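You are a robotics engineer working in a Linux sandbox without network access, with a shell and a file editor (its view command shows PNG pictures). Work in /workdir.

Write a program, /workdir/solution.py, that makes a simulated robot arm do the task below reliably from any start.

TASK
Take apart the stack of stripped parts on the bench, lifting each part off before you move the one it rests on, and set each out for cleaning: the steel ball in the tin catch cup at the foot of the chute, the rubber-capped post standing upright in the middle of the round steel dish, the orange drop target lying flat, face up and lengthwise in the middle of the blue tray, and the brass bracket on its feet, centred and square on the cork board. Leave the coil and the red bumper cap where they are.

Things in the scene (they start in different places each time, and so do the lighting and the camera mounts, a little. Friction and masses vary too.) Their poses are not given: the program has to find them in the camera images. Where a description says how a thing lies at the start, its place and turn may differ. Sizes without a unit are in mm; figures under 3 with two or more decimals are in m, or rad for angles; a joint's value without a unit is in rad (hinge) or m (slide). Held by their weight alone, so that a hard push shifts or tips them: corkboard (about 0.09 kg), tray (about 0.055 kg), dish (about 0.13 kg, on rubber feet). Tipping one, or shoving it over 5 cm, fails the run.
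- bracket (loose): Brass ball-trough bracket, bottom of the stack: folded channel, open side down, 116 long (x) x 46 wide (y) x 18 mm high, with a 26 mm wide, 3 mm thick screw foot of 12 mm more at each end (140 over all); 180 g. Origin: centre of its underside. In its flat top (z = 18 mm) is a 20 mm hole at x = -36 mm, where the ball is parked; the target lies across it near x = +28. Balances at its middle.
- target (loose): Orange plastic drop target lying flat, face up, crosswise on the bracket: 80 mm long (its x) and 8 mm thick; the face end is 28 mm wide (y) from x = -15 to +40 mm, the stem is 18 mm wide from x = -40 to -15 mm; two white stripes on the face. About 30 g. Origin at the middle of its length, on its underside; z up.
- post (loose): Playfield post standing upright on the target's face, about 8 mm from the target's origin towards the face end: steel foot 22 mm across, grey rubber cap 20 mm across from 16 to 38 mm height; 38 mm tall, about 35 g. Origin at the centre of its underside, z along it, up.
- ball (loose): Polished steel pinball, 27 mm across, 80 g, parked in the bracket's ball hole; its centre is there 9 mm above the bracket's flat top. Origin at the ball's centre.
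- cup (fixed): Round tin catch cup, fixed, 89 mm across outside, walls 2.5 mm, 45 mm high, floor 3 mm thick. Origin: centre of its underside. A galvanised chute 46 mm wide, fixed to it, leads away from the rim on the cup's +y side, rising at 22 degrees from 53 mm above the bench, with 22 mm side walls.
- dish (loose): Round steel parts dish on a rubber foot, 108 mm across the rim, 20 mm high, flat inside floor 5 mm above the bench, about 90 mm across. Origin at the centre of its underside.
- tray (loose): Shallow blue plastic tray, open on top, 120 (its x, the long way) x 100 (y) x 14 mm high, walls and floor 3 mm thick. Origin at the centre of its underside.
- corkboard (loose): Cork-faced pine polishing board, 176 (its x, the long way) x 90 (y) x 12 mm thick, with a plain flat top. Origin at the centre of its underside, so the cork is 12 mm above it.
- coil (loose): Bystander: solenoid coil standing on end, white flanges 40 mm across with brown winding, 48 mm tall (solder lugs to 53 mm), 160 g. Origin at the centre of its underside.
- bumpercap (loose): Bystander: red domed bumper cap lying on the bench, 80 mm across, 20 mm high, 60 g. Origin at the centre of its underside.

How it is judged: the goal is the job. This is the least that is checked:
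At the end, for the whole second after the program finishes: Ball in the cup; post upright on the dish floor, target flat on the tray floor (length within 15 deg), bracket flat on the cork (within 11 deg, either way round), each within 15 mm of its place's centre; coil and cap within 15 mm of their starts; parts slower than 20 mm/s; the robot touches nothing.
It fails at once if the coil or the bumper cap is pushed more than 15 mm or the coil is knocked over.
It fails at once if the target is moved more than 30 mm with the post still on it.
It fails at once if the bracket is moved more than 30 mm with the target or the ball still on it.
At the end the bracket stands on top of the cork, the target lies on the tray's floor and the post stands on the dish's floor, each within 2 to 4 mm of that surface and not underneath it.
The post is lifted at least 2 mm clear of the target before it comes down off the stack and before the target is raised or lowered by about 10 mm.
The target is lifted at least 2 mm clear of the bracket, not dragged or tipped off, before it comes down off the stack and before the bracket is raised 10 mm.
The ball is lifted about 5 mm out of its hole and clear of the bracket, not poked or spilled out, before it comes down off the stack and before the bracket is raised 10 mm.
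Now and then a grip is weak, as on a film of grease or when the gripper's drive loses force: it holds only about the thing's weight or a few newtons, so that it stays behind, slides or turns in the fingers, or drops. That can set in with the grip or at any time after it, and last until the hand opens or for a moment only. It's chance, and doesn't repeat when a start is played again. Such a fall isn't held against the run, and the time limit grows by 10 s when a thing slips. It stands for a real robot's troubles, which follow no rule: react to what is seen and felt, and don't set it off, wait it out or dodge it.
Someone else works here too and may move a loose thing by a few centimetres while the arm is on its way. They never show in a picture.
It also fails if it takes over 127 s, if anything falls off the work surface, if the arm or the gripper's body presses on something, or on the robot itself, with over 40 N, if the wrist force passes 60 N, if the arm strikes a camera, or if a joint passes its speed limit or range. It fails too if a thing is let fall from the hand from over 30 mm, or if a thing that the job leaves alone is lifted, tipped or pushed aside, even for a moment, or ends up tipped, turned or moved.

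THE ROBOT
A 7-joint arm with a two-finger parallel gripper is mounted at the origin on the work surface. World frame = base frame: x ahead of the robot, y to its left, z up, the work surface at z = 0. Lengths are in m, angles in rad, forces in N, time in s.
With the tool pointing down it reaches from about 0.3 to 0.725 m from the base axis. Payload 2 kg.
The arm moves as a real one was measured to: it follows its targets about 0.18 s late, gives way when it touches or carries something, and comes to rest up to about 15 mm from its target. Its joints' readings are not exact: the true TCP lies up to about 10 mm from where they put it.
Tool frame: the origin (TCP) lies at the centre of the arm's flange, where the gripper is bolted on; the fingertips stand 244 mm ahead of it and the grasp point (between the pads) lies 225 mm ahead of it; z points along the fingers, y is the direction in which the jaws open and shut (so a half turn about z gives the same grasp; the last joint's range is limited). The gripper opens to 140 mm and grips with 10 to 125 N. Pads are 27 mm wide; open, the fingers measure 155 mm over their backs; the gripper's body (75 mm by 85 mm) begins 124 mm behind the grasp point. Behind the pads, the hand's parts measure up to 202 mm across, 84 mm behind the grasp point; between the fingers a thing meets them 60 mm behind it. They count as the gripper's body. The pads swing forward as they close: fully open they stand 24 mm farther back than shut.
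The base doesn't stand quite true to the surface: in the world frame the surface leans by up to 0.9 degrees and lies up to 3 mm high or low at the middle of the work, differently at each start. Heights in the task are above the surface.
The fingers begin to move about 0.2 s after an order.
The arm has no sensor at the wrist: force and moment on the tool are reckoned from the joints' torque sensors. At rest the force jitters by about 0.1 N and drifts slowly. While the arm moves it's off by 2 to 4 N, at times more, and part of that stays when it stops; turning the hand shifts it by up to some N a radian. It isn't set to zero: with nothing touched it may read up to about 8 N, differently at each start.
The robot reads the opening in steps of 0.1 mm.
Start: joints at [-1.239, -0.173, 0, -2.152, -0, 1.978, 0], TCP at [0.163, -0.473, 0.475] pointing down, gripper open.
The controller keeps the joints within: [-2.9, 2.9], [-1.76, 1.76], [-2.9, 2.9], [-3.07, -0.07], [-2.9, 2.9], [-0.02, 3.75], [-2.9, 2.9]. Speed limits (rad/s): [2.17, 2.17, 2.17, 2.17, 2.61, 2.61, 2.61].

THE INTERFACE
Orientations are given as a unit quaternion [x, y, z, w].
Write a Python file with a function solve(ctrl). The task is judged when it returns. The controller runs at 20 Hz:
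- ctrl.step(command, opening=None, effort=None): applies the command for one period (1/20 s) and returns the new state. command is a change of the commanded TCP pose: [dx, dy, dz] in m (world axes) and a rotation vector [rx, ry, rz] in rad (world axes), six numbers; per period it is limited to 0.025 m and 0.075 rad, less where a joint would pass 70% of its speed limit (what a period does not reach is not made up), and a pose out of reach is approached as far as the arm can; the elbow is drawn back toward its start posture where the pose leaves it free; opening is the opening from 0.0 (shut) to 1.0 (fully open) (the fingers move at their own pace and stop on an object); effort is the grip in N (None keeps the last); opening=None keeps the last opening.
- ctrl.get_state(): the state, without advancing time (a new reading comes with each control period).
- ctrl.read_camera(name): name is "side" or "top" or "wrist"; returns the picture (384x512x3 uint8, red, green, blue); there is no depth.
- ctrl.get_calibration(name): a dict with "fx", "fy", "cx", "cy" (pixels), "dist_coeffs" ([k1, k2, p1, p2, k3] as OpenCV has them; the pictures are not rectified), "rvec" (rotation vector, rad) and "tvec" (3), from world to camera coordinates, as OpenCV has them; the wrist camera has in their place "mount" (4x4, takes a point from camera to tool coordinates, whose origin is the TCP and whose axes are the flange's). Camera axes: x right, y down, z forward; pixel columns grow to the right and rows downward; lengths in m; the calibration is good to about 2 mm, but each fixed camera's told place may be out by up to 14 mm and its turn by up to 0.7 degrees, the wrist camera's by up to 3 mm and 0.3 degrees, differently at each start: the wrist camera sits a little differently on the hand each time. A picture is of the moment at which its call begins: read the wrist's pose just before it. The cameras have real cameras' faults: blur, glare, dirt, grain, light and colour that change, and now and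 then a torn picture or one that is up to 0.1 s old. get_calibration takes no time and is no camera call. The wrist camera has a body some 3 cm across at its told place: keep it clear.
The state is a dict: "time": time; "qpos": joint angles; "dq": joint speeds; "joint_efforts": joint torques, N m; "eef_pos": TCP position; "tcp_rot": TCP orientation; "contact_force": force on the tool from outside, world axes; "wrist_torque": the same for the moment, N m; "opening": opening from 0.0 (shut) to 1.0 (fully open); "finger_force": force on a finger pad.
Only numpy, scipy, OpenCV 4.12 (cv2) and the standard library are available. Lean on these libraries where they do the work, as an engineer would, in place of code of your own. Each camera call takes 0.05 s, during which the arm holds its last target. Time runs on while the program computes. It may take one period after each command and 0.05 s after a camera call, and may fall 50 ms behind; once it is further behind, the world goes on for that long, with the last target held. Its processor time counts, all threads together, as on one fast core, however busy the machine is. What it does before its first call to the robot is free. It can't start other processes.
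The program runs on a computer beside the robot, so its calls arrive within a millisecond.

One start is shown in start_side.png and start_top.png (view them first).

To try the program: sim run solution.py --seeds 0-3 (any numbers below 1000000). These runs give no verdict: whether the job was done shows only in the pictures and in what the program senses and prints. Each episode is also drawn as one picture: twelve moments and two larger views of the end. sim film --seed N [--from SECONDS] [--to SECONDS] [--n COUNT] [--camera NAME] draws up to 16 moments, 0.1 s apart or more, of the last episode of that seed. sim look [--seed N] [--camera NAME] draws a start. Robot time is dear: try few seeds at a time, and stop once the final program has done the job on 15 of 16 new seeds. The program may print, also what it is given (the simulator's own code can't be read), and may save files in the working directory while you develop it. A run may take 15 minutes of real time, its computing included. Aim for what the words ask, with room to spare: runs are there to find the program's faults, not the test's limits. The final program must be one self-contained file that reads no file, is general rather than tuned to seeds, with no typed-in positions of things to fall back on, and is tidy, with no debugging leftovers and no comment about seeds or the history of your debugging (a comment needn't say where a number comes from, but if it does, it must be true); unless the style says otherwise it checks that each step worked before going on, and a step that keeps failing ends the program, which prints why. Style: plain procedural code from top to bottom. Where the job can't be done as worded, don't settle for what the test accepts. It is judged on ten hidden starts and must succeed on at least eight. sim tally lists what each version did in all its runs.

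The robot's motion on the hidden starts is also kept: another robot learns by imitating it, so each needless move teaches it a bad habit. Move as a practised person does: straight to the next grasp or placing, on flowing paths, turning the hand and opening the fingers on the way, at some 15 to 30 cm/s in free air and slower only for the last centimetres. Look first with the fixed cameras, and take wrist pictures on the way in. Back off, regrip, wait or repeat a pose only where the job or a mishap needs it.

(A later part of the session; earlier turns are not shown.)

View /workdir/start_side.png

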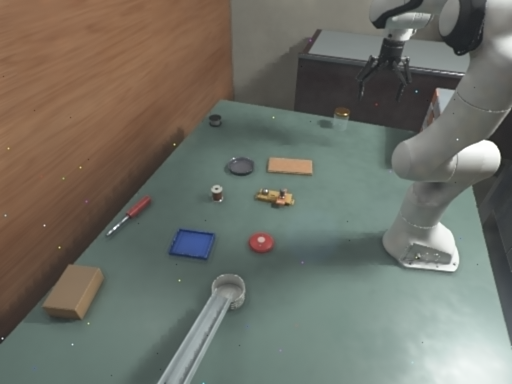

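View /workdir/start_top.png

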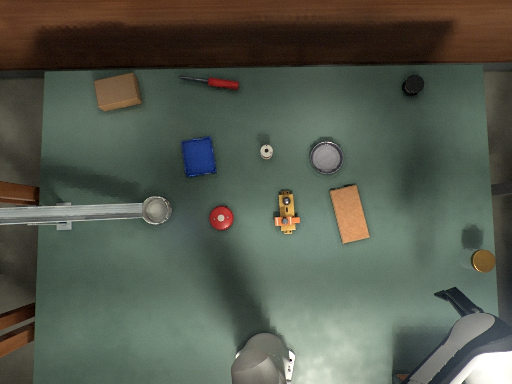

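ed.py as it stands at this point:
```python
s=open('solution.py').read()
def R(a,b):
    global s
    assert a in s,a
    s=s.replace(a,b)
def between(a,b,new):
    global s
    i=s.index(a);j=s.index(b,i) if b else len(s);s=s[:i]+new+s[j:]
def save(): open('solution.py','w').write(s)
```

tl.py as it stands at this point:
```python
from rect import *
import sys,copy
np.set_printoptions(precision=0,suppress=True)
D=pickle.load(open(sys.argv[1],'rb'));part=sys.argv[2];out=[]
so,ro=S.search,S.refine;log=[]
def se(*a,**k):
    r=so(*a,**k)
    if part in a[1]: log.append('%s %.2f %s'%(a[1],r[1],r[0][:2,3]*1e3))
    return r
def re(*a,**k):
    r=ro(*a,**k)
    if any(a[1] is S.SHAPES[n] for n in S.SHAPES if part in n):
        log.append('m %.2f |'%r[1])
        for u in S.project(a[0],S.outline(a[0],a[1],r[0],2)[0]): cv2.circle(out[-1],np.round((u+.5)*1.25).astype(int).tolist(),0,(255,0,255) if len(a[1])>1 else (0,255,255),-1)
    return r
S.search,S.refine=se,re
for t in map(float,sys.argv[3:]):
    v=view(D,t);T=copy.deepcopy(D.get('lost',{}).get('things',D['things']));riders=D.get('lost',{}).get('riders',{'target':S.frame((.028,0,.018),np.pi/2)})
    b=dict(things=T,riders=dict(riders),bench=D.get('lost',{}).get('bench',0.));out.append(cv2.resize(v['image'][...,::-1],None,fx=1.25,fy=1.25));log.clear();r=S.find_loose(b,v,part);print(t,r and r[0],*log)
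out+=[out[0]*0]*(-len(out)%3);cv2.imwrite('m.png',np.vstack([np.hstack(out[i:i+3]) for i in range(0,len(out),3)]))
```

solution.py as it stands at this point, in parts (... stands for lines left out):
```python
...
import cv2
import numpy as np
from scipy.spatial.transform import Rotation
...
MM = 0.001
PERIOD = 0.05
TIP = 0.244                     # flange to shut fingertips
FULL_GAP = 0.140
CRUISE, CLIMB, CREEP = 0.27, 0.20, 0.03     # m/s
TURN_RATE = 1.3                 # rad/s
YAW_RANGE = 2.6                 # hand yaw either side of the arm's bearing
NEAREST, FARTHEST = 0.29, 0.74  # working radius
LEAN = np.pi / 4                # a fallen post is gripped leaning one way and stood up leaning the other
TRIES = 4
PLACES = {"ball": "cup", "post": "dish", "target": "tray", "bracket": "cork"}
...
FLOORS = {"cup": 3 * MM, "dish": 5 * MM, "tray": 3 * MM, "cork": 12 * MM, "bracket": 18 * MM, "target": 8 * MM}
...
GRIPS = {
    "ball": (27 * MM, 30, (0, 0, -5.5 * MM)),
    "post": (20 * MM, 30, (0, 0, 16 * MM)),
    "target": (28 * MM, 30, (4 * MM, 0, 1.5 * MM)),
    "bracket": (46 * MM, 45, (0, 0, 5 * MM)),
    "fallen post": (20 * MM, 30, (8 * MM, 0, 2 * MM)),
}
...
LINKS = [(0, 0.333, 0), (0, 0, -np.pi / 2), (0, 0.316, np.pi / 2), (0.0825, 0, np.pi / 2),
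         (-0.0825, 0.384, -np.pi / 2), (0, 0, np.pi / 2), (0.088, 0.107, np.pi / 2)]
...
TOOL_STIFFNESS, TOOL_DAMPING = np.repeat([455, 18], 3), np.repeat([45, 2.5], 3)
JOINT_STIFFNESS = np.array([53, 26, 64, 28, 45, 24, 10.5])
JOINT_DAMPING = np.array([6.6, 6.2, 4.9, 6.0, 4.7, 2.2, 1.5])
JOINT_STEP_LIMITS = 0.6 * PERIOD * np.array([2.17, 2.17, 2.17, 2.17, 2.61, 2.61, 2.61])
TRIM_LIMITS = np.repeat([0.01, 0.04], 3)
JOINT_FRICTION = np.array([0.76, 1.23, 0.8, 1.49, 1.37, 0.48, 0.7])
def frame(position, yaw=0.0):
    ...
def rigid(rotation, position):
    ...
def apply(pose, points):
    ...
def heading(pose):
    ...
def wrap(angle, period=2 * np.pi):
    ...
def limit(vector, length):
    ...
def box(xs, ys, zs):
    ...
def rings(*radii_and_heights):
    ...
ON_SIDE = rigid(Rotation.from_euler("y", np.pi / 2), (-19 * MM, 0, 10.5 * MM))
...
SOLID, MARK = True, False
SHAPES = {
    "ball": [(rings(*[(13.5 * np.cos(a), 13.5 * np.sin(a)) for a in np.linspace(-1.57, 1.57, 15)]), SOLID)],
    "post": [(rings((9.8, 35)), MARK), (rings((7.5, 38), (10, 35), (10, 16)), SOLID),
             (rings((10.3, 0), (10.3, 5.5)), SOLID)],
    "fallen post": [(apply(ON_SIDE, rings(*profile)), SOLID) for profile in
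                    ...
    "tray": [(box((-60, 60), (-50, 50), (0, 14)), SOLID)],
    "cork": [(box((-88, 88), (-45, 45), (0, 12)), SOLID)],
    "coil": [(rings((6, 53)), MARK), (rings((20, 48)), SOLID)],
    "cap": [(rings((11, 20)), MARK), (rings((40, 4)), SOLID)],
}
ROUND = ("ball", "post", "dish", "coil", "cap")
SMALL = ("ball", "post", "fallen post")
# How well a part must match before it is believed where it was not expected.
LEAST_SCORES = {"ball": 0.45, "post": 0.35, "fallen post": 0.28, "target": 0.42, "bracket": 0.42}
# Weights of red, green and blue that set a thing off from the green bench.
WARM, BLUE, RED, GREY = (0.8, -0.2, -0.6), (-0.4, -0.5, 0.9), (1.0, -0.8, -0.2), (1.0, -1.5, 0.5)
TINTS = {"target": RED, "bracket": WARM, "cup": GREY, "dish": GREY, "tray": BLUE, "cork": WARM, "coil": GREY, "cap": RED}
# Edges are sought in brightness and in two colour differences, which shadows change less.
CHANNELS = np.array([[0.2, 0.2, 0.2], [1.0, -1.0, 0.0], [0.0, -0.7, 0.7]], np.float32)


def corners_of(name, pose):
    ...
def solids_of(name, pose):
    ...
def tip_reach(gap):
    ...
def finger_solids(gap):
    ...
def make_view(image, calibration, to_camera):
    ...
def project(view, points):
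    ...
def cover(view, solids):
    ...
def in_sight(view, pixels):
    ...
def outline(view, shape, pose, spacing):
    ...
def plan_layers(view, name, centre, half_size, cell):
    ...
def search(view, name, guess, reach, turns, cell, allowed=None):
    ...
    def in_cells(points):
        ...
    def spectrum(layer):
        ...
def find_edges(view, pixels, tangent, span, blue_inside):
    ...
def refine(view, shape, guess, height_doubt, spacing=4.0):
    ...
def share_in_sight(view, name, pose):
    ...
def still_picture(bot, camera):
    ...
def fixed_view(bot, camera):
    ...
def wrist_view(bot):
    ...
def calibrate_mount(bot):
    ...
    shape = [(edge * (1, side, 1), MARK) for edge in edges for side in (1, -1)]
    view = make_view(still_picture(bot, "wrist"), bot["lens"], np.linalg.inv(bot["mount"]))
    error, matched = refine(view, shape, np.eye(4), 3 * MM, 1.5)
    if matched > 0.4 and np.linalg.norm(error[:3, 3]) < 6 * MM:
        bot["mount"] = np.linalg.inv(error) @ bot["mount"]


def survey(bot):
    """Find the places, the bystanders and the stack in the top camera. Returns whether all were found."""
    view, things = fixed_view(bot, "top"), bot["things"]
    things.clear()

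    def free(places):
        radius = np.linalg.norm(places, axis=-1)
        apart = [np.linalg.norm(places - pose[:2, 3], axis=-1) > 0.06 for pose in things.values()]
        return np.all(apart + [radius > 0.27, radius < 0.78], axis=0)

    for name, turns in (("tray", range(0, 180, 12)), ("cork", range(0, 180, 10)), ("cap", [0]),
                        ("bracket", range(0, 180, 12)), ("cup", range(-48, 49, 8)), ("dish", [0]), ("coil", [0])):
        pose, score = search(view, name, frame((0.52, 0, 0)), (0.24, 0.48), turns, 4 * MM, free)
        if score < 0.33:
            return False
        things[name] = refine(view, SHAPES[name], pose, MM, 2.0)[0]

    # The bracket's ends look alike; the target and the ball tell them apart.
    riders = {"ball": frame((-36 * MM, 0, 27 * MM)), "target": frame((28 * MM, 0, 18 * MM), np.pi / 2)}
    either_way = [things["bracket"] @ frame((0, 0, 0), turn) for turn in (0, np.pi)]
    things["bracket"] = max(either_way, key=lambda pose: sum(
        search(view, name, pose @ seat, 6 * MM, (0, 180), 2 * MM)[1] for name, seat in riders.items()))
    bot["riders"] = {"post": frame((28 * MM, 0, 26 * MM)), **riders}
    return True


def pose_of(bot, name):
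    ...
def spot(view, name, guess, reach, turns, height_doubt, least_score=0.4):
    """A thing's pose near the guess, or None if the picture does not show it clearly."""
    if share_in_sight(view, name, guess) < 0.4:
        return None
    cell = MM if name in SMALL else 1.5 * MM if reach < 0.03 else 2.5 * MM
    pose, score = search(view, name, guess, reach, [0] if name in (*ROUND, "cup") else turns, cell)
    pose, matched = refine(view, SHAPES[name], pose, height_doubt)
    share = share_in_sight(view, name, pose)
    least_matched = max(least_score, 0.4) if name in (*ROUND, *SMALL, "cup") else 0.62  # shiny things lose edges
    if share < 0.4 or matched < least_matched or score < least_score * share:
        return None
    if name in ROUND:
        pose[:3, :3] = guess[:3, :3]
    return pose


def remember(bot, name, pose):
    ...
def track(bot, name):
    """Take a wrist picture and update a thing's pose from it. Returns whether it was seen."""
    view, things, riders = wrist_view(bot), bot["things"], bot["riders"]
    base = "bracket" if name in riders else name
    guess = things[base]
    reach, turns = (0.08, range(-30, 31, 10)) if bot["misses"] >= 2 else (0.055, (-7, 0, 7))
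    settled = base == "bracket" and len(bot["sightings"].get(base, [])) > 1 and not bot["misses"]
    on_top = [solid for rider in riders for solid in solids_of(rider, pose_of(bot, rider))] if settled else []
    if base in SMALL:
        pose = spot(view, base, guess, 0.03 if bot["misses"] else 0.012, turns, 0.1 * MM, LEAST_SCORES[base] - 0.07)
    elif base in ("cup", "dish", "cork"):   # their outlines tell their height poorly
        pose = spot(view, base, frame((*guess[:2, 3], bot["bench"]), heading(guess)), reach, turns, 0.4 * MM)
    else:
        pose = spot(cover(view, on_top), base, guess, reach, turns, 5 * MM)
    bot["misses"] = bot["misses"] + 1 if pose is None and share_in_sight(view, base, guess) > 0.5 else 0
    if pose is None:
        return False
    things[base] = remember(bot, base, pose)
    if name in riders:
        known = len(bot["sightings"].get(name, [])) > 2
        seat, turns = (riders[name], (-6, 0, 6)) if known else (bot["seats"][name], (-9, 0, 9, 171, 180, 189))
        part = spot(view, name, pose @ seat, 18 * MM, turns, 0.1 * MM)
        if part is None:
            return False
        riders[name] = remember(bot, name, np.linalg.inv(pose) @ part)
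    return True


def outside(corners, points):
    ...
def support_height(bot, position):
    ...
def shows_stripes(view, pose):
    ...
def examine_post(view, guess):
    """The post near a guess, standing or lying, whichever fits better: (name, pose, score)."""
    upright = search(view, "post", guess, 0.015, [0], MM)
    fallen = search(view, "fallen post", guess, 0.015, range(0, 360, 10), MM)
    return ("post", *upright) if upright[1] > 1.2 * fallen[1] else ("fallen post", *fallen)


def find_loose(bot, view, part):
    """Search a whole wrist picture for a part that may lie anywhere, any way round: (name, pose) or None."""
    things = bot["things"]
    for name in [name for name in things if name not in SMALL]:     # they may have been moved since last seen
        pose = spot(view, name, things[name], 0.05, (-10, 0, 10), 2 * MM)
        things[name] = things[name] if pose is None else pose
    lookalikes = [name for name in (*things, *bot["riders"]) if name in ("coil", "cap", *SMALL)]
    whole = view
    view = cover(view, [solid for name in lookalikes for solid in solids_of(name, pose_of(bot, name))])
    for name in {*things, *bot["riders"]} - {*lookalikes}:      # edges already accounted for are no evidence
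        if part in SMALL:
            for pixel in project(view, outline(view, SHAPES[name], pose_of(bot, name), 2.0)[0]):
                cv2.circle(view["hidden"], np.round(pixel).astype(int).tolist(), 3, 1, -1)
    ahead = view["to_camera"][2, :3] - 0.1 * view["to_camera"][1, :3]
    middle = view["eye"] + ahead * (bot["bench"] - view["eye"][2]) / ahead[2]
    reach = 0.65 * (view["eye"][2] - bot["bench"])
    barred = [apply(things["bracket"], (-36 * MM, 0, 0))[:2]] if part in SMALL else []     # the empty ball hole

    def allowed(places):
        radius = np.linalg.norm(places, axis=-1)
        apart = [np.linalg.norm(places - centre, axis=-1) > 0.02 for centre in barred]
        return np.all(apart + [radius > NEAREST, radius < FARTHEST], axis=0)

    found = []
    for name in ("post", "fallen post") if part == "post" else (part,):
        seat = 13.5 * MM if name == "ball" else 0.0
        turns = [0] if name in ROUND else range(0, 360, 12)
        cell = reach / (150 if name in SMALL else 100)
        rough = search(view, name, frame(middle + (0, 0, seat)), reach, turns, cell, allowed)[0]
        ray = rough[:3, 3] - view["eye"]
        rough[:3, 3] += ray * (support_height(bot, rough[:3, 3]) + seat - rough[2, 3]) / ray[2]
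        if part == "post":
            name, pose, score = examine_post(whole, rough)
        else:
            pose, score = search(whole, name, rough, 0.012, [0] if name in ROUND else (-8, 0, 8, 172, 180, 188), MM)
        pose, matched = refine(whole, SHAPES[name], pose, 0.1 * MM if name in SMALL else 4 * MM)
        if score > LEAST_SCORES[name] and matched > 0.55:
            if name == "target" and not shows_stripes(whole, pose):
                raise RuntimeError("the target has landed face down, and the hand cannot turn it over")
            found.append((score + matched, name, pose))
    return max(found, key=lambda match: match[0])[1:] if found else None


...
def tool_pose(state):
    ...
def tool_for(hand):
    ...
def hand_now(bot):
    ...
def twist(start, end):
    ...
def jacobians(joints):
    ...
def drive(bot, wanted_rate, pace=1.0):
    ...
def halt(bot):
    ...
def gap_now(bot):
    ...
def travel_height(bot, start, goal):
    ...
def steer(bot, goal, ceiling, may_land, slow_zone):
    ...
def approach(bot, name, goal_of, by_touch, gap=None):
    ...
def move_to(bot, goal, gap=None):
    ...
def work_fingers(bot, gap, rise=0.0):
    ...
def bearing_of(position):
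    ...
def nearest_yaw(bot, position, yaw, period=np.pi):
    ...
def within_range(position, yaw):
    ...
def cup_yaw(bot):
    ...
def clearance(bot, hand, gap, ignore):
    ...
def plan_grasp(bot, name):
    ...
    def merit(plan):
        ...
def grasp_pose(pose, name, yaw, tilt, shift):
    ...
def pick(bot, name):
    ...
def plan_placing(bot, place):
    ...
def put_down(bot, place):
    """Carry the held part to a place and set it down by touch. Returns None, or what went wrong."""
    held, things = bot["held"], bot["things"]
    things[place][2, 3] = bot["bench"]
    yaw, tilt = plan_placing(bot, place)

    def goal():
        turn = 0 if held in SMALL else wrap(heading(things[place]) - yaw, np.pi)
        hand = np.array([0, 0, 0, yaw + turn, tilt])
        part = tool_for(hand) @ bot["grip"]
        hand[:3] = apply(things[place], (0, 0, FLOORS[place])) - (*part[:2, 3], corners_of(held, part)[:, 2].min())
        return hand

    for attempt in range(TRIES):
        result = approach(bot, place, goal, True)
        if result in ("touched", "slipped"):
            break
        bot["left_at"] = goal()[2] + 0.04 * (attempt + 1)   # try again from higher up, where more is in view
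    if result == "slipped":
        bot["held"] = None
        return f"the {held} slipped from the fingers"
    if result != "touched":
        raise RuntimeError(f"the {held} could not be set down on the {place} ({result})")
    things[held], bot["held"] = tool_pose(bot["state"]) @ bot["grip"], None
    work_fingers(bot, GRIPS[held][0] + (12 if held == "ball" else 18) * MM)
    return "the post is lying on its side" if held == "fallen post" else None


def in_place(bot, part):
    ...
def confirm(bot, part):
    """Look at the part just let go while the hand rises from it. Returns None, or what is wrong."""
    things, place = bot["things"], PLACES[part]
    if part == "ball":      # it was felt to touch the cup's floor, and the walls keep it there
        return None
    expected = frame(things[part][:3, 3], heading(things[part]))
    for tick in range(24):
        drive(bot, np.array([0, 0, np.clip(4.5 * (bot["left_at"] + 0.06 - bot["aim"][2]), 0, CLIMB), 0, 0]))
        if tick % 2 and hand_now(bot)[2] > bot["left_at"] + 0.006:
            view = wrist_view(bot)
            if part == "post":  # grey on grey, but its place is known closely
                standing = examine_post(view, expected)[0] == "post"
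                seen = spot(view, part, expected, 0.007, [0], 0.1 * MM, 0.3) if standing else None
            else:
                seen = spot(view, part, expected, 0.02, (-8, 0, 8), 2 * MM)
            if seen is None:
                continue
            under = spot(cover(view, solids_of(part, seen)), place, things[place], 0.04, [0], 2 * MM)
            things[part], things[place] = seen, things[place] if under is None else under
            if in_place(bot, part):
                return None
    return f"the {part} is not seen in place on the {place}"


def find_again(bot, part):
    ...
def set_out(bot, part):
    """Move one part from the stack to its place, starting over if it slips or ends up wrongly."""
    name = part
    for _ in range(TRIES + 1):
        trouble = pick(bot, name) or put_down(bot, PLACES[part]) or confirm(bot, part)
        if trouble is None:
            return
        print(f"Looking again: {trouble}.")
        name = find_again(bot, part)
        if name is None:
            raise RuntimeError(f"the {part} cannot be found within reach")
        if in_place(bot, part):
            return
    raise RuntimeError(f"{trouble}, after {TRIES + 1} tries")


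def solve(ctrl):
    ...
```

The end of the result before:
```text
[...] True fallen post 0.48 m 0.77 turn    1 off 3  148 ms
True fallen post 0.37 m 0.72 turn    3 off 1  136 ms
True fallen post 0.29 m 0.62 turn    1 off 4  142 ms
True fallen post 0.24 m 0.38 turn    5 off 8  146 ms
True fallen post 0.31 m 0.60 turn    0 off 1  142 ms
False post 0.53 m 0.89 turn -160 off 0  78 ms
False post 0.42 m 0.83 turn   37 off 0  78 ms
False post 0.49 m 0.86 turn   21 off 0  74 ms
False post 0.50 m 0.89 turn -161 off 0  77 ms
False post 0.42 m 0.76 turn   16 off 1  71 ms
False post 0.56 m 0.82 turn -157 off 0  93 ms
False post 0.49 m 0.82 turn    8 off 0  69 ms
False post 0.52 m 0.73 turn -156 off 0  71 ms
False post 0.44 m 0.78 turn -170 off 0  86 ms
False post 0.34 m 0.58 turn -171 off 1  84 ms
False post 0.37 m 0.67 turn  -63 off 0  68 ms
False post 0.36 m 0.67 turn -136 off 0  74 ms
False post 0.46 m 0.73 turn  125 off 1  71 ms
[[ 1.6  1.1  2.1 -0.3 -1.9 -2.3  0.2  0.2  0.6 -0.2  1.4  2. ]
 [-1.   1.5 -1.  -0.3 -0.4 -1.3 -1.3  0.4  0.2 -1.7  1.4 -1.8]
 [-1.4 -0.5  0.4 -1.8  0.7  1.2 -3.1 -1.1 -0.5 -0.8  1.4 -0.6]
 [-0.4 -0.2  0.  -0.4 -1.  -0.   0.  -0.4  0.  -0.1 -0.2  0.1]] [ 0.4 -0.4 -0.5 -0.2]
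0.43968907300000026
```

```bash
cd /workdir && python3 - <<'E'
from ed import *
R('''    fallen = search(view, "fallen post", guess, 0.015, range(0, 360, 10), MM)
''','''    if upright[1] > 0.45:   # a lying post does not match this well
        return ("post", *upright)
    fallen = search(view, "fallen post", guess, 0.015, range(0, 360, 10), MM)
''')
R('"post": (20 * MM, 30,','"post": (20 * MM, 25,')
R('"target": (28 * MM, 30,','"target": (28 * MM, 22,')
save()
E
cat off.py
```

View /workdir/m.png

```text
# offline checks: pad calibration, survey, servo against the identified arm model
import solution as S,pickle,glob,cv2,numpy as np,time,sys
from arm import *
np.set_printoptions(precision=1,suppress=True,linewidth=200)
cal=pickle.load(open(sorted(glob.glob('d/p0*'))[0],'rb'))['cal']
class C:
    def read_camera(s,n): return s.im
    def get_calibration(s,n): return cal[n]
c=C();E=[]
for i in range(12):
    c.im=cv2.imread(f'wr/{i}.png')[...,::-1].copy();b=dict(ctrl=c,lens=cal['wrist'],mount=cal['wrist']['mount']);S.calibrate_mount(b)
    e=cal['wrist']['mount']@np.linalg.inv(b['mount']);E.append([*e[:3,3]*1e3,np.degrees(S.heading(e))])
print(np.array(E).T,np.mean(E,0));out=[]
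for i in range(42):
    c.im=cv2.imread(f'top/{i}.png')[...,::-1].copy();b=dict(ctrl=c,things={},riders={});t=time.process_time();ok=S.survey(b);t=time.process_time()-t
    v=S.fixed_view(b,'top');big=c.im[...,::-1].copy()
    if not ok: print(i,'FAIL',b['things'].keys())
    for n in (*b['things'],'ball')[:8 if ok else len(b['things'])]:
        for u in S.project(v,S.outline(v,S.SHAPES[n],S.pose_of(b,n),2)[0]): cv2.circle(big,tuple(np.round(u).astype(int)),int(n=='ball'),(255,0,255) if n!='ball' else (255,255,0),-1)
    out.append(big[100:290,110:420])
print(t);cv2.imwrite('m.png',np.vstack([np.hstack(out[i*6:i*6+6]) for i in range(7)]))
```

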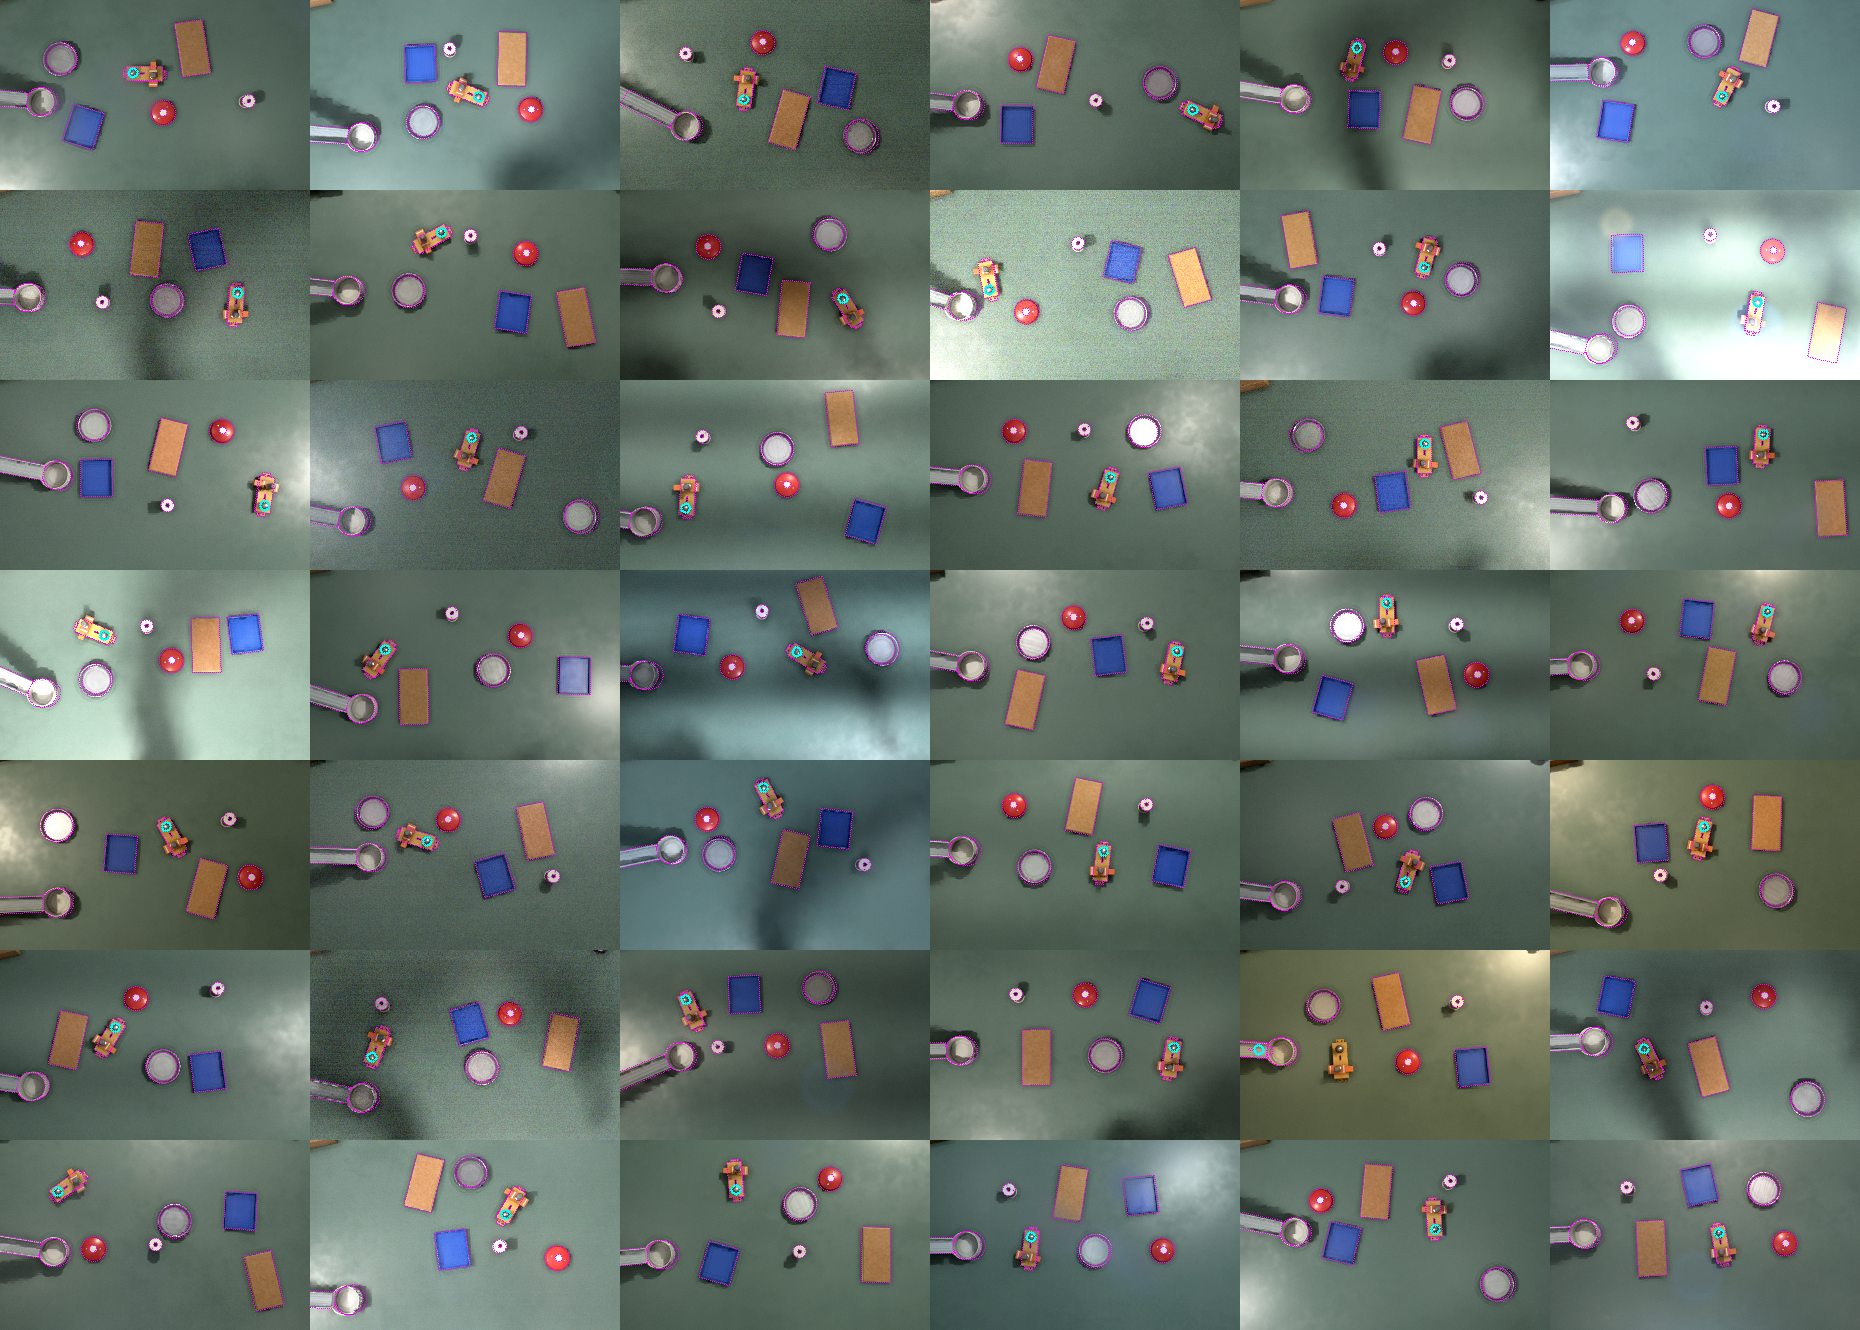

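```bash
cd /workdir && python3 - <<'E'
from ed import *
R('''("cap", [0]),
                        ("bracket", range(0, 180, 12)), ("cup", range(-48, 49, 8)), ("dish", [0]), ("coil", [0])):
        pose, score = search(view, name, frame((0.52, 0, 0)), (0.24, 0.48), turns, 4 * MM, free)
''','''("cap", [0]),
                        ("cup", range(-48, 49, 8)), ("bracket", range(0, 180, 12)), ("dish", [0]), ("coil", [0])):
        rest = cover(view, [solid for found, pose in things.items() for solid in solids_of(found, pose)])
        pose, score = search(rest, name, frame((0.52, 0, 0)), (0.24, 0.48), turns, 4 * MM, free)
''')
save()
E
cat > off3.py <<'E'
import solution as S,pickle,glob,cv2,numpy as np,sys
np.set_printoptions(precision=2,suppress=True,linewidth=200)
cal=pickle.load(open(sorted(glob.glob('d/p0*'))[0],'rb'))['cal']
class C:
    def read_camera(s,n): return s.im
    def get_calibration(s,n): return cal[n]
c=C();so=S.search;L={};cur=[0];ends=[]
def se(v,n,g,r,t,cell,al=None):
    p,s=so(v,n,g,r,t,cell,al)
    if al:
        p2,s2=so(v,n,g,r,t,cell,lambda pl:al(pl)&(np.linalg.norm(pl-p[:2,3],axis=-1)>.07));L.setdefault(n,[]).append((round(s-s2,2),round(s,2),cur[0]))
    else: ends.append(s)
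    return p,s
S.search=se
for i in range(len(glob.glob('top/*.png'))):
    cur[0]=i;c.im=cv2.imread(f'top/{i}.png')[...,::-1].copy();b=dict(ctrl=c,things={},riders={});ok=S.survey(b)
    if not ok: print(i,'fail')
for n in L: print(n,'min',min(x[1] for x in L[n]),sorted(L[n])[:6])
e=np.array(ends).reshape(-1,2,2).sum(2);print(np.sort(np.abs(e[:,0]-e[:,1]))[:8])
E
python3 off3.py
```

```text
tray min 0.94 [(0.55, 0.98, 0), (0.55, 1.02, 22), (0.58, 1.04, 14), (0.59, 0.94, 6), (0.59, 1.08, 18), (0.6, 1.04, 21)]
cork min 0.91 [(0.43, 0.91, 11), (0.52, 0.92, 9), (0.57, 1.03, 14), (0.58, 0.98, 6), (0.6, 0.99, 31), (0.61, 1.05, 2)]
cap min 1.12 [(0.46, 1.16, 18), (0.46, 1.19, 22), (0.47, 1.17, 1), (0.47, 1.2, 4), (0.48, 1.24, 10), (0.49, 1.14, 3)]
cup min 0.48 [(0.02, 0.48, 31), (0.03, 0.55, 20), (0.09, 0.5, 13), (0.14, 0.66, 25), (0.14, 0.71, 15), (0.15, 0.72, 14)]
bracket min 0.49 [(0.22, 0.49, 0), (0.22, 0.5, 39), (0.23, 0.52, 12), (0.25, 0.52, 8), (0.25, 0.55, 37), (0.25, 0.57, 1)]
dish min 0.54 [(0.34, 0.54, 16), (0.38, 0.6, 2), (0.4, 0.56, 13), (0.44, 0.64, 9), (0.45, 0.65, 6), (0.5, 0.74, 39)]
coil min 0.74 [(0.58, 0.79, 25), (0.61, 0.8, 9), (0.61, 0.82, 21), (0.61, 0.86, 24), (0.64, 0.74, 31), (0.64, 0.83, 0)]
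[0.31 0.57 0.6  0.62 0.63 0.64 0.69 0.7 ]
```

```bash
cd /workdir && python3 - <<'E'
from ed import *
R('''("cap", [0]),
                        ("cup", range(-48, 49, 8)), ("bracket", range(0, 180, 12)), ("dish", [0]), ("coil", [0])):''','''("cap", [0]), ("dish", [0]),
                        ("cup", range(-48, 49, 8)), ("bracket", range(0, 180, 12)), ("coil", [0])):''')
save()
E
python3 off3.py
```

```text
tray min 0.94 [(0.55, 0.98, 0), (0.55, 1.02, 22), (0.58, 1.04, 14), (0.59, 0.94, 6), (0.59, 1.08, 18), (0.6, 1.04, 21)]
cork min 0.91 [(0.43, 0.91, 11), (0.52, 0.92, 9), (0.57, 1.03, 14), (0.58, 0.98, 6), (0.6, 0.99, 31), (0.61, 1.05, 2)]
cap min 1.12 [(0.46, 1.16, 18), (0.46, 1.19, 22), (0.47, 1.17, 1), (0.47, 1.2, 4), (0.48, 1.24, 10), (0.49, 1.14, 3)]
dish min 0.55 [(0.01, 0.65, 6), (0.04, 0.58, 16), (0.05, 0.74, 39), (0.1, 0.59, 2), (0.13, 0.55, 13), (0.15, 0.86, 12)]
cup min 0.35 [(0.07, 0.35, 16), (0.17, 0.55, 20), (0.18, 0.68, 0), (0.21, 0.48, 31), (0.21, 0.5, 13), (0.27, 0.71, 37)]
bracket min 0.49 [(0.12, 0.58, 16), (0.22, 0.49, 0), (0.22, 0.5, 39), (0.23, 0.52, 12), (0.25, 0.52, 8), (0.25, 0.55, 37)]
coil min 0.74 [(0.57, 0.83, 16), (0.58, 0.79, 25), (0.61, 0.8, 9), (0.61, 0.82, 21), (0.61, 0.86, 24), (0.64, 0.74, 31)]
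[0.31 0.57 0.6  0.62 0.63 0.64 0.69 0.7 ]
```

```bash
cd /workdir && python3 - <<'E'
from ed import *
between('def survey(','''    # The bracket's ends''','''def find_in_turn(view, found, names):
    """Add the named things to found, a dict of (pose, score), seeking each away from those found before it."""
    found = dict(found)

    def free(places):
        radius = np.linalg.norm(places, axis=-1)
        apart = [np.linalg.norm(places - pose[:2, 3], axis=-1) > 0.06 for pose, _ in found.values()]
        return np.all(apart + [radius > 0.27, radius < 0.78], axis=0)

    for name in names:
        turns = [0] if name in ROUND else range(-48, 49, 8) if name == "cup" else range(0, 180, 10)
        rest = cover(view, [solid for other, (pose, _) in found.items() for solid in solids_of(other, pose)])
        found[name] = search(rest, name, frame((0.52, 0, 0)), (0.24, 0.48), turns, 4 * MM, free)
    return found


def survey(bot):
    """Find the places, the bystanders and the stack in the top camera. Returns whether all were found."""
    view, things = fixed_view(bot, "top"), bot["things"]
    found = find_in_turn(view, {}, ("tray", "cork", "cap"))
    # The cup and the dish look alike from above, so either may be taken for the other if sought first.
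    found = max((find_in_turn(view, found, order) for order in (("cup", "dish"), ("dish", "cup"))),
                key=lambda option: option["cup"][1] + option["dish"][1])
    found = find_in_turn(view, found, ("bracket", "coil"))
    if min(score for _, score in found.values()) < 0.33:
        return False
    for name, (pose, _) in found.items():
        things[name] = refine(view, SHAPES[name], pose, MM, 2.0)[0]

''')
save()
E
cat > off4.py <<'E'
import solution as S,pickle,glob,cv2,numpy as np,sys,time
cal=pickle.load(open(sorted(glob.glob('d/p0*'))[0],'rb'))['cal']
class C:
    def read_camera(s,n): return s.im
    def get_calibration(s,n): return cal[n]
c=C();fo=S.find_in_turn;L=[]
def f(*a):
    r=fo(*a);L.append(r);return r
S.find_in_turn=f
for i in range(42):
    L.clear();c.im=cv2.imread(f'top/{i}.png')[...,::-1].copy();b=dict(ctrl=c,things={},riders={});t=time.process_time();ok=S.survey(b);t=time.process_time()-t
    s=[x['cup'][1]+x['dish'][1] for x in L[1:3]];same=np.linalg.norm(L[1]['cup'][0][:2,3]-L[2]['cup'][0][:2,3])<.02
    if not same or not ok or i==34: print(i,ok,np.round(s,2),b['things']['cup'][:2,3].round(2),b['things']['bracket'][:2,3].round(2),t)
E
python3 off4.py; echo '{"drop":"post","after":1.5}' > cfg.json; sim run dev.py --seeds 21
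```

```text
16 True [1.17 0.93] [0.46 0.34] [ 0.57 -0.13] 0.5127635899999987
34 True [1.74 1.74] [0.49 0.32] [0.46 0.14] 0.45603833699999896
seed 21: ran (37.22 s, 2.67 s of it while the program computed)
  peaks (forces smoothed over 0.04 s; joint_speed as a share of its limit): {'wrist_N': 8.68, 'joint_speed': 0.5}
  printed:
    mount [-1.  -0.7 -1.4] 1.0
      3.20 ball     arrived  err mm [0.6 0.  1.1] yaw -0.0 tilt -0.1 n=10 goal [ 0.553 -0.347  0.028 -1.464  0.   ]
      3.60    grip 23.9 mm 31.3 N
      8.05 cup      touched  err mm [ 1.  -2.  -3.9] yaw -0.3 tilt -0.3 n=7 goal [ 0.526  0.313  0.016 -1.464  0.   ]
     12.65 post     arrived  err mm [-0.6 -1.1  1. ] yaw 0.0 tilt -0.0 n=6 goal [ 0.496 -0.323  0.049 -1.824  0.   ]
     13.05    grip 18.4 mm 25.5 N
       injected drop at 14.90 [ 0.572  0.016  0.099 -1.821  0.002]
     15.35 dish     slipped  err mm [-6.5 -7.9 50. ] yaw 0.1 tilt -0.0 n=4 goal [ 0.597  0.113  0.028 -1.824  0.   ]
    Looking again: the post slipped from the fingers.
     16.20    loose None {'score': 0.24, 'matched': 0.42}
     16.43    loose None {'score': 0.32, 'matched': 0.53}
     17.69    loose ('fallen post', array([529.2,  23. ,   6.7]), 168) {'score': 0.5, 'matched': 0.66}
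     17.94    loose ('fallen post', array([527. ,  22.1,   6.7]), 161) {'score': 0.47, 'matched': 0.6}
     20.44 fallen post touched  err mm [ 0.8 -0.1 -4.4] yaw -0.1 tilt -0.1 n=5 goal [ 0.511  0.032  0.009 -0.107  0.   ]
     20.79    grip 17.9 mm 30.6 N
     23.29 dish     touched  err mm [ 0.8 -0.1 -2.6] yaw 0.1 tilt 0.1 n=5 goal [0.59  0.108 0.012 1.491 0.   ]
    Looking again: the post is lying on its side.
     24.44    loose None {'score': 0.22, 'matched': 0.45}
     24.70    loose None {'score': 0.22, 'matched': 0.59}
     26.04    loose None {'score': 0.24, 'matched': 0.78}
     26.22    loose None {'score': 0.28, 'matched': 0.81}
     28.29    loose None {'score': 0.28, 'matched': 0.86}
     28.58    loose None {'score': 0.28, 'matched': 0.87}
     30.80    loose ('fallen post', array([526. , 306.1,   7.7]), -172) {'score': 0.25, 'matched': 0.71}
     31.09    loose None {'score': 0.24, 'matched': 0.8}
     31.38    loose ('fallen post', array([526.5, 304.3,   6.7]), 173) {'score': 0.25, 'matched': 0.59}
     31.55    loose None {'score': 0.25, 'matched': 0.5}
     35.10    loose None {'score': 0.24, 'matched': 0.31}
     35.42    loose None {'score': 0.25, 'matched': 0.36}
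    Stopped: the post cannot be found within reach.
    WEAK [(15.05, 'post', 0.0), (15.1, 'post', 0.0), (15.2, 'post', 0.0), (15.25, 'post', 0.0), (15.35, 'post', 0.0)] 5
    /workdir/d/r238017.pkl t=35.9
seed 21 drawn, picture: /workdir/pics/film_24_21.png
1 run
```

```bash
cd /workdir && python3 tl.py d/r238017.pkl post 16.3 17.6 24.2 24.5 25.9 26.1 28.1 30.6 30.9
```

View /workdir/m.png

```text
16.3 None post 0.21 [531. 115.] post 0.10 [520. 113.] fallen post 0.23 [532. 103.] m 0.39 | fallen post 0.20 [519. 108.] post 0.11 [523. 113.] fallen post 0.21 [532. 104.] m 0.46 |
17.6 fallen post post 0.49 [543.  23.] post 0.43 [543.  25.] fallen post 0.49 [529.  26.] m 0.68 | fallen post 0.53 [530.  23.] post 0.41 [544.  25.] fallen post 0.50 [529.  24.] m 0.62 |
24.2 None post 0.44 [594. 111.] post 0.20 [593. 110.] fallen post 0.22 [589. 120.] m 0.53 | fallen post 0.35 [593. 122.] post 0.20 [591. 111.] fallen post 0.23 [589. 118.] m 0.49 |
24.5 None post 0.44 [594. 111.] post 0.20 [593. 110.] fallen post 0.22 [589. 120.] m 0.53 | fallen post 0.35 [593. 122.] post 0.20 [591. 111.] fallen post 0.23 [589. 118.] m 0.49 |
25.9 None post 0.46 [595. 108.] post 0.31 [586. 105.] fallen post 0.23 [586. 115.] m 0.72 | fallen post 0.41 [597. 120.] post 0.28 [586. 106.] fallen post 0.24 [595. 119.] m 0.77 |
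26.1 None post 0.46 [595. 108.] post 0.31 [586. 105.] fallen post 0.23 [586. 115.] m 0.72 | fallen post 0.41 [597. 120.] post 0.28 [586. 106.] fallen post 0.24 [595. 119.] m 0.77 |
28.1 None post 0.42 [588.  99.] post 0.26 [593. 102.] fallen post 0.26 [594. 113.] m 0.84 | fallen post 0.42 [595. 115.] post 0.24 [593. 102.] fallen post 0.28 [594. 113.] m 0.81 |
30.6 fallen post post 0.33 [510. 309.] post 0.27 [525. 307.] fallen post 0.31 [525. 305.] m 0.60 | fallen post 0.29 [588. 120.] post 0.15 [575. 125.] fallen post 0.25 [598. 118.] m 0.75 |
30.9 fallen post post 0.33 [510. 309.] post 0.27 [525. 307.] fallen post 0.31 [525. 305.] m 0.60 | fallen post 0.29 [588. 120.] post 0.15 [575. 125.] fallen post 0.25 [598. 118.] m 0.75 |
```

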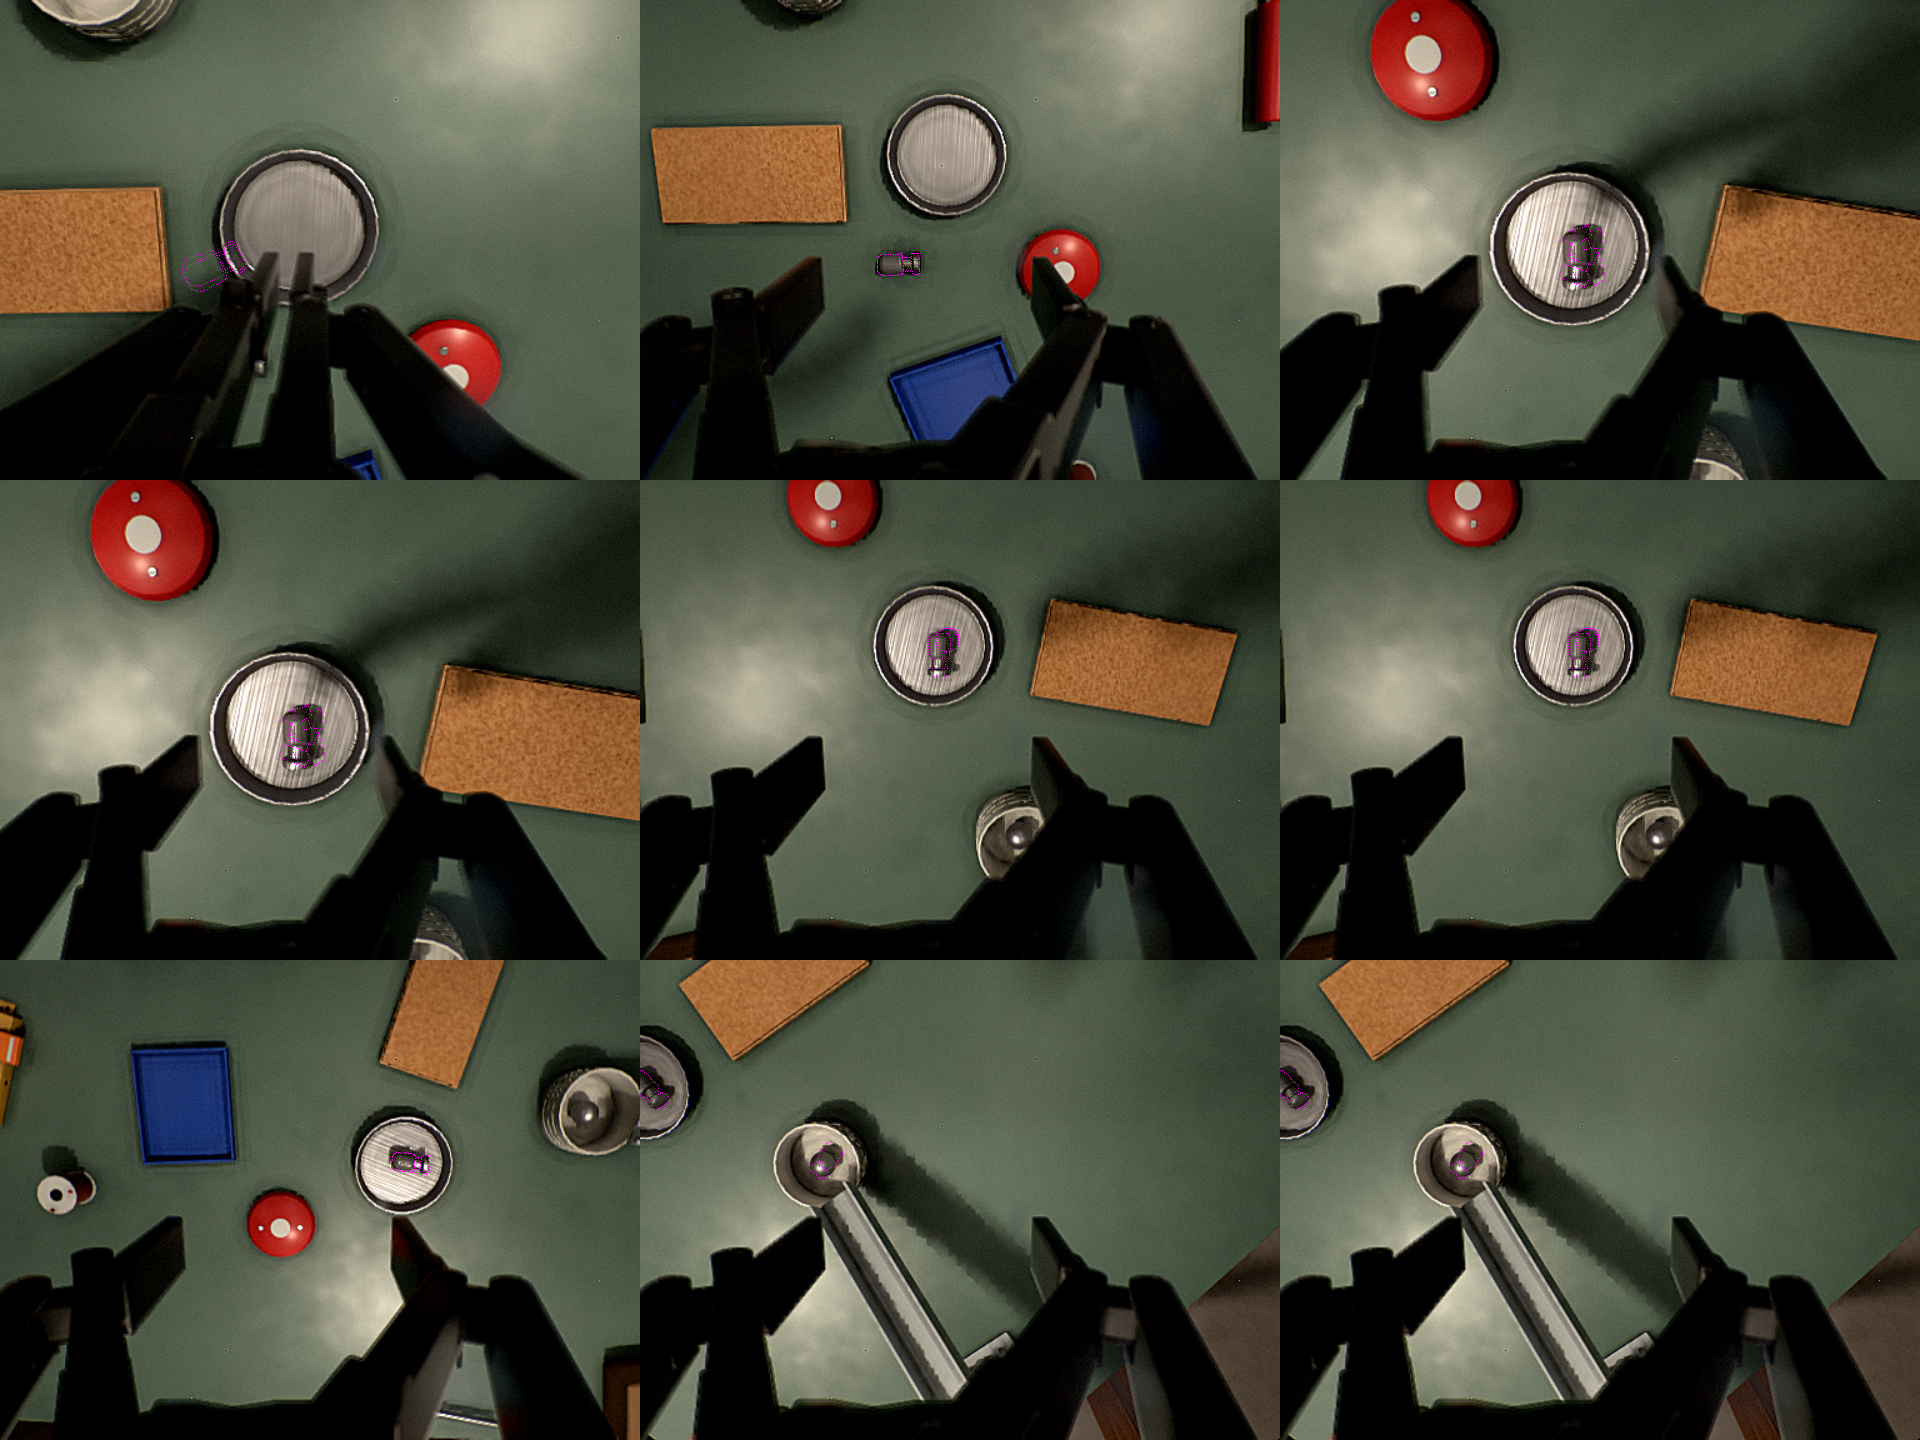

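```bash
cd /workdir && python3 - <<'E'
from ed import *
R('''# How well a part must match before it is believed where it was not expected.
LEAST_SCORES = {"ball": 0.45, "post": 0.35, "fallen post": 0.28, "target": 0.42, "bracket": 0.42}
''','')
R('0.1 * MM, LEAST_SCORES[base] - 0.07)','0.1 * MM, 0.17 if base == "fallen post" else 0.3)')
between('    barred = [apply(things["bracket"]','    found = []','''    barred = [(apply(things["bracket"], (-36 * MM, 0, 0)), 0.02)] if part in SMALL else []     # the empty ball hole
    if part != "ball":
        barred.append((things["cup"][:3, 3], 0.045))

    def allowed(places):
        radius = np.linalg.norm(places, axis=-1)
        apart = [np.linalg.norm(places - centre[:2], axis=-1) > distance for centre, distance in barred]
        return np.all(apart + [radius > NEAREST, radius < FARTHEST], axis=0)

''')
R('''        rough = search(view, name, frame(middle + (0, 0, seat)), reach, turns, cell, allowed)[0]
''','''        rough, score = search(view, name, frame(middle + (0, 0, seat)), reach, turns, cell, allowed)
''')
R('name, pose, score = examine_post(whole, rough)','name, pose = examine_post(whole, rough)')
R('if score > LEAST_SCORES[name] and matched > 0.55:','if score > {"ball": 0.5, "post": 0.35}.get(part, 0.42) and matched > 0.55:')
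R('better: (name, pose, score).','better: (name, pose).')
between('    upright = search(view, "post"','def find_loose','''    upright, upright_score = search(view, "post", guess, 0.015, [0], MM)
    if upright_score > 0.45:    # a lying post does not match this well
        return "post", upright
    fallen, fallen_score = search(view, "fallen post", guess, 0.015, range(0, 360, 10), MM)
    return ("post", upright) if upright_score > 1.2 * fallen_score else ("fallen post", fallen)


''')
R('''    return "the post is lying on its side" if held == "fallen post" else None
''','''    return None
''')
R('''    things[held], bot["held"] = tool_pose(bot["state"]) @ bot["grip"], None
''','''    pose = tool_pose(bot["state"]) @ bot["grip"]
    things[held], bot["held"] = frame(pose[:3, 3], heading(pose)), None
''')
R('expected = frame(things[part][:3, 3], heading(things[part]))','expected = things[part]')
between('''        trouble = pick(bot, name) or put_down''','''        if trouble is None:''','''        trouble = pick(bot, name) or put_down(bot, PLACES[part])
        if trouble is None and "fallen post" in bot["things"]:  # it now lies where it can be stood up
            trouble = pick(bot, name) or put_down(bot, PLACES[part])
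        trouble = trouble or confirm(bot, part)
''')
save()
E
sim run dev.py --seeds 21
```

```text
seed 21: ran (49.52 s, 1.22 s of it while the program computed)
  peaks (forces smoothed over 0.04 s; joint_speed as a share of its limit): {'wrist_N': 8.44, 'joint_speed': 0.6}
  printed:
    mount [-1.  -0.7 -1.4] 1.0
      3.17 ball     arrived  err mm [0.6 0.  1.1] yaw -0.0 tilt -0.1 n=10 goal [ 0.553 -0.347  0.028 -1.464  0.   ]
      3.57    grip 23.9 mm 31.4 N
      8.02 cup      touched  err mm [ 1. -2. -4.] yaw -0.2 tilt -0.3 n=7 goal [ 0.526  0.313  0.016 -1.464  0.   ]
     12.57 post     arrived  err mm [ 0.3 -0.3  0.7] yaw 0.2 tilt -0.0 n=6 goal [ 0.495 -0.325  0.049 -1.824  0.   ]
     12.97    grip 18.5 mm 25.4 N
       injected drop at 14.82 [ 0.572  0.015  0.099 -1.822  0.002]
     15.27 dish     slipped  err mm [-6.6 -8.  52.2] yaw 0.1 tilt -0.0 n=4 goal [ 0.597  0.115  0.027 -1.824  0.   ]
    Looking again: the post slipped from the fingers.
     16.12    loose None {'score': 0.23, 'matched': 0.43}
     16.38    loose ('fallen post', array([531. ,  32.3,   6.8]), 162) {'score': 0.31, 'matched': 0.56}
     16.65    loose None {'score': 0.22, 'matched': 0.45}
     18.03    loose ('fallen post', array([531.2,  27. ,   6.8]), 166) {'score': 0.52, 'matched': 0.74}
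     18.32    loose ('fallen post', array([530.6,  26.7,   6.8]), 165) {'score': 0.5, 'matched': 0.63}
     20.82 fallen post touched  err mm [ 0.9  0.2 -4.5] yaw -0.1 tilt -0.1 n=4 goal [ 0.515  0.035  0.009 -0.215  0.   ]
     21.17    grip 18.3 mm 31.1 N
     23.82 dish     touched  err mm [ 1.1 -0.1 -2.8] yaw -0.0 tilt 0.1 n=5 goal [0.59  0.108 0.012 1.491 0.   ]
     28.17 fallen post touched  err mm [-0.4 -0.5 -6.1] yaw -0.6 tilt 0.1 n=5 goal [ 0.583  0.116  0.02  -1.685  0.785]
     28.57    grip 17.1 mm 31.3 N
     31.17 dish     touched  err mm [-3.7  0.4 14.2] yaw -0.1 tilt 0.1 n=11 goal [ 0.599  0.121  0.026 -1.132 -0.785]
     33.12    confirm the post is not seen in place on the dish [(0.75, 0.9), (0.73, 0.76)] [-3.8  0.4 19.3] -65.3
    Looking again: the post is not seen in place on the dish.
     34.32    loose ('post', array([594.6, 116.1,   9. ]), -1) {'score': 0.55, 'matched': 0.81}
     34.49    loose ('post', array([594.7, 115.9,   8.5]), 0) {'score': 0.54, 'matched': 0.86}
     37.50 target   arrived  err mm [-0.7  0.5  0.9] yaw 0.2 tilt 0.1 n=7 goal [ 0.492 -0.328  0.026 -1.817  0.   ]
     37.90    grip 26.5 mm 23.8 N
     40.70 tray     touched  err mm [ 0.3 -0.5  1.5] yaw -0.0 tilt 0.0 n=6 goal [ 0.544 -0.127  0.009  0.106  0.   ]
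     41.30    confirm None [(1.17, 0.88), (0.68, 0.95)] [ 0.2 -1.6  3.9] -0.1
     43.25 bracket  arrived  err mm [-0.7 -1.3  1.5] yaw 0.3 tilt 0.1 n=10 goal [ 0.526 -0.339  0.011 -0.244  0.   ]
     43.65    grip 43.7 mm 45.9 N
     46.95 cork     touched  err mm [-0.2  0.2 -3.5] yaw -0.0 tilt 0.2 n=7 goal [ 0.414  0.145  0.024 -0.237  0.   ]
     47.55    confirm None [(0.65, 0.97), (0.68, 0.96)] [ 2.3 -2.5 13. ] -0.8
    All four parts are set out.
    WEAK [(14.97, 'post', 0.0), (15.02, 'post', 0.0), (15.12, 'post', 0.0), (15.17, 'post', 0.0), (15.27, 'post', 0.0)] 5
    /workdir/d/r261372.pkl t=48.1
seed 21 drawn, picture: /workdir/pics/film_25_21.png
1 run
```

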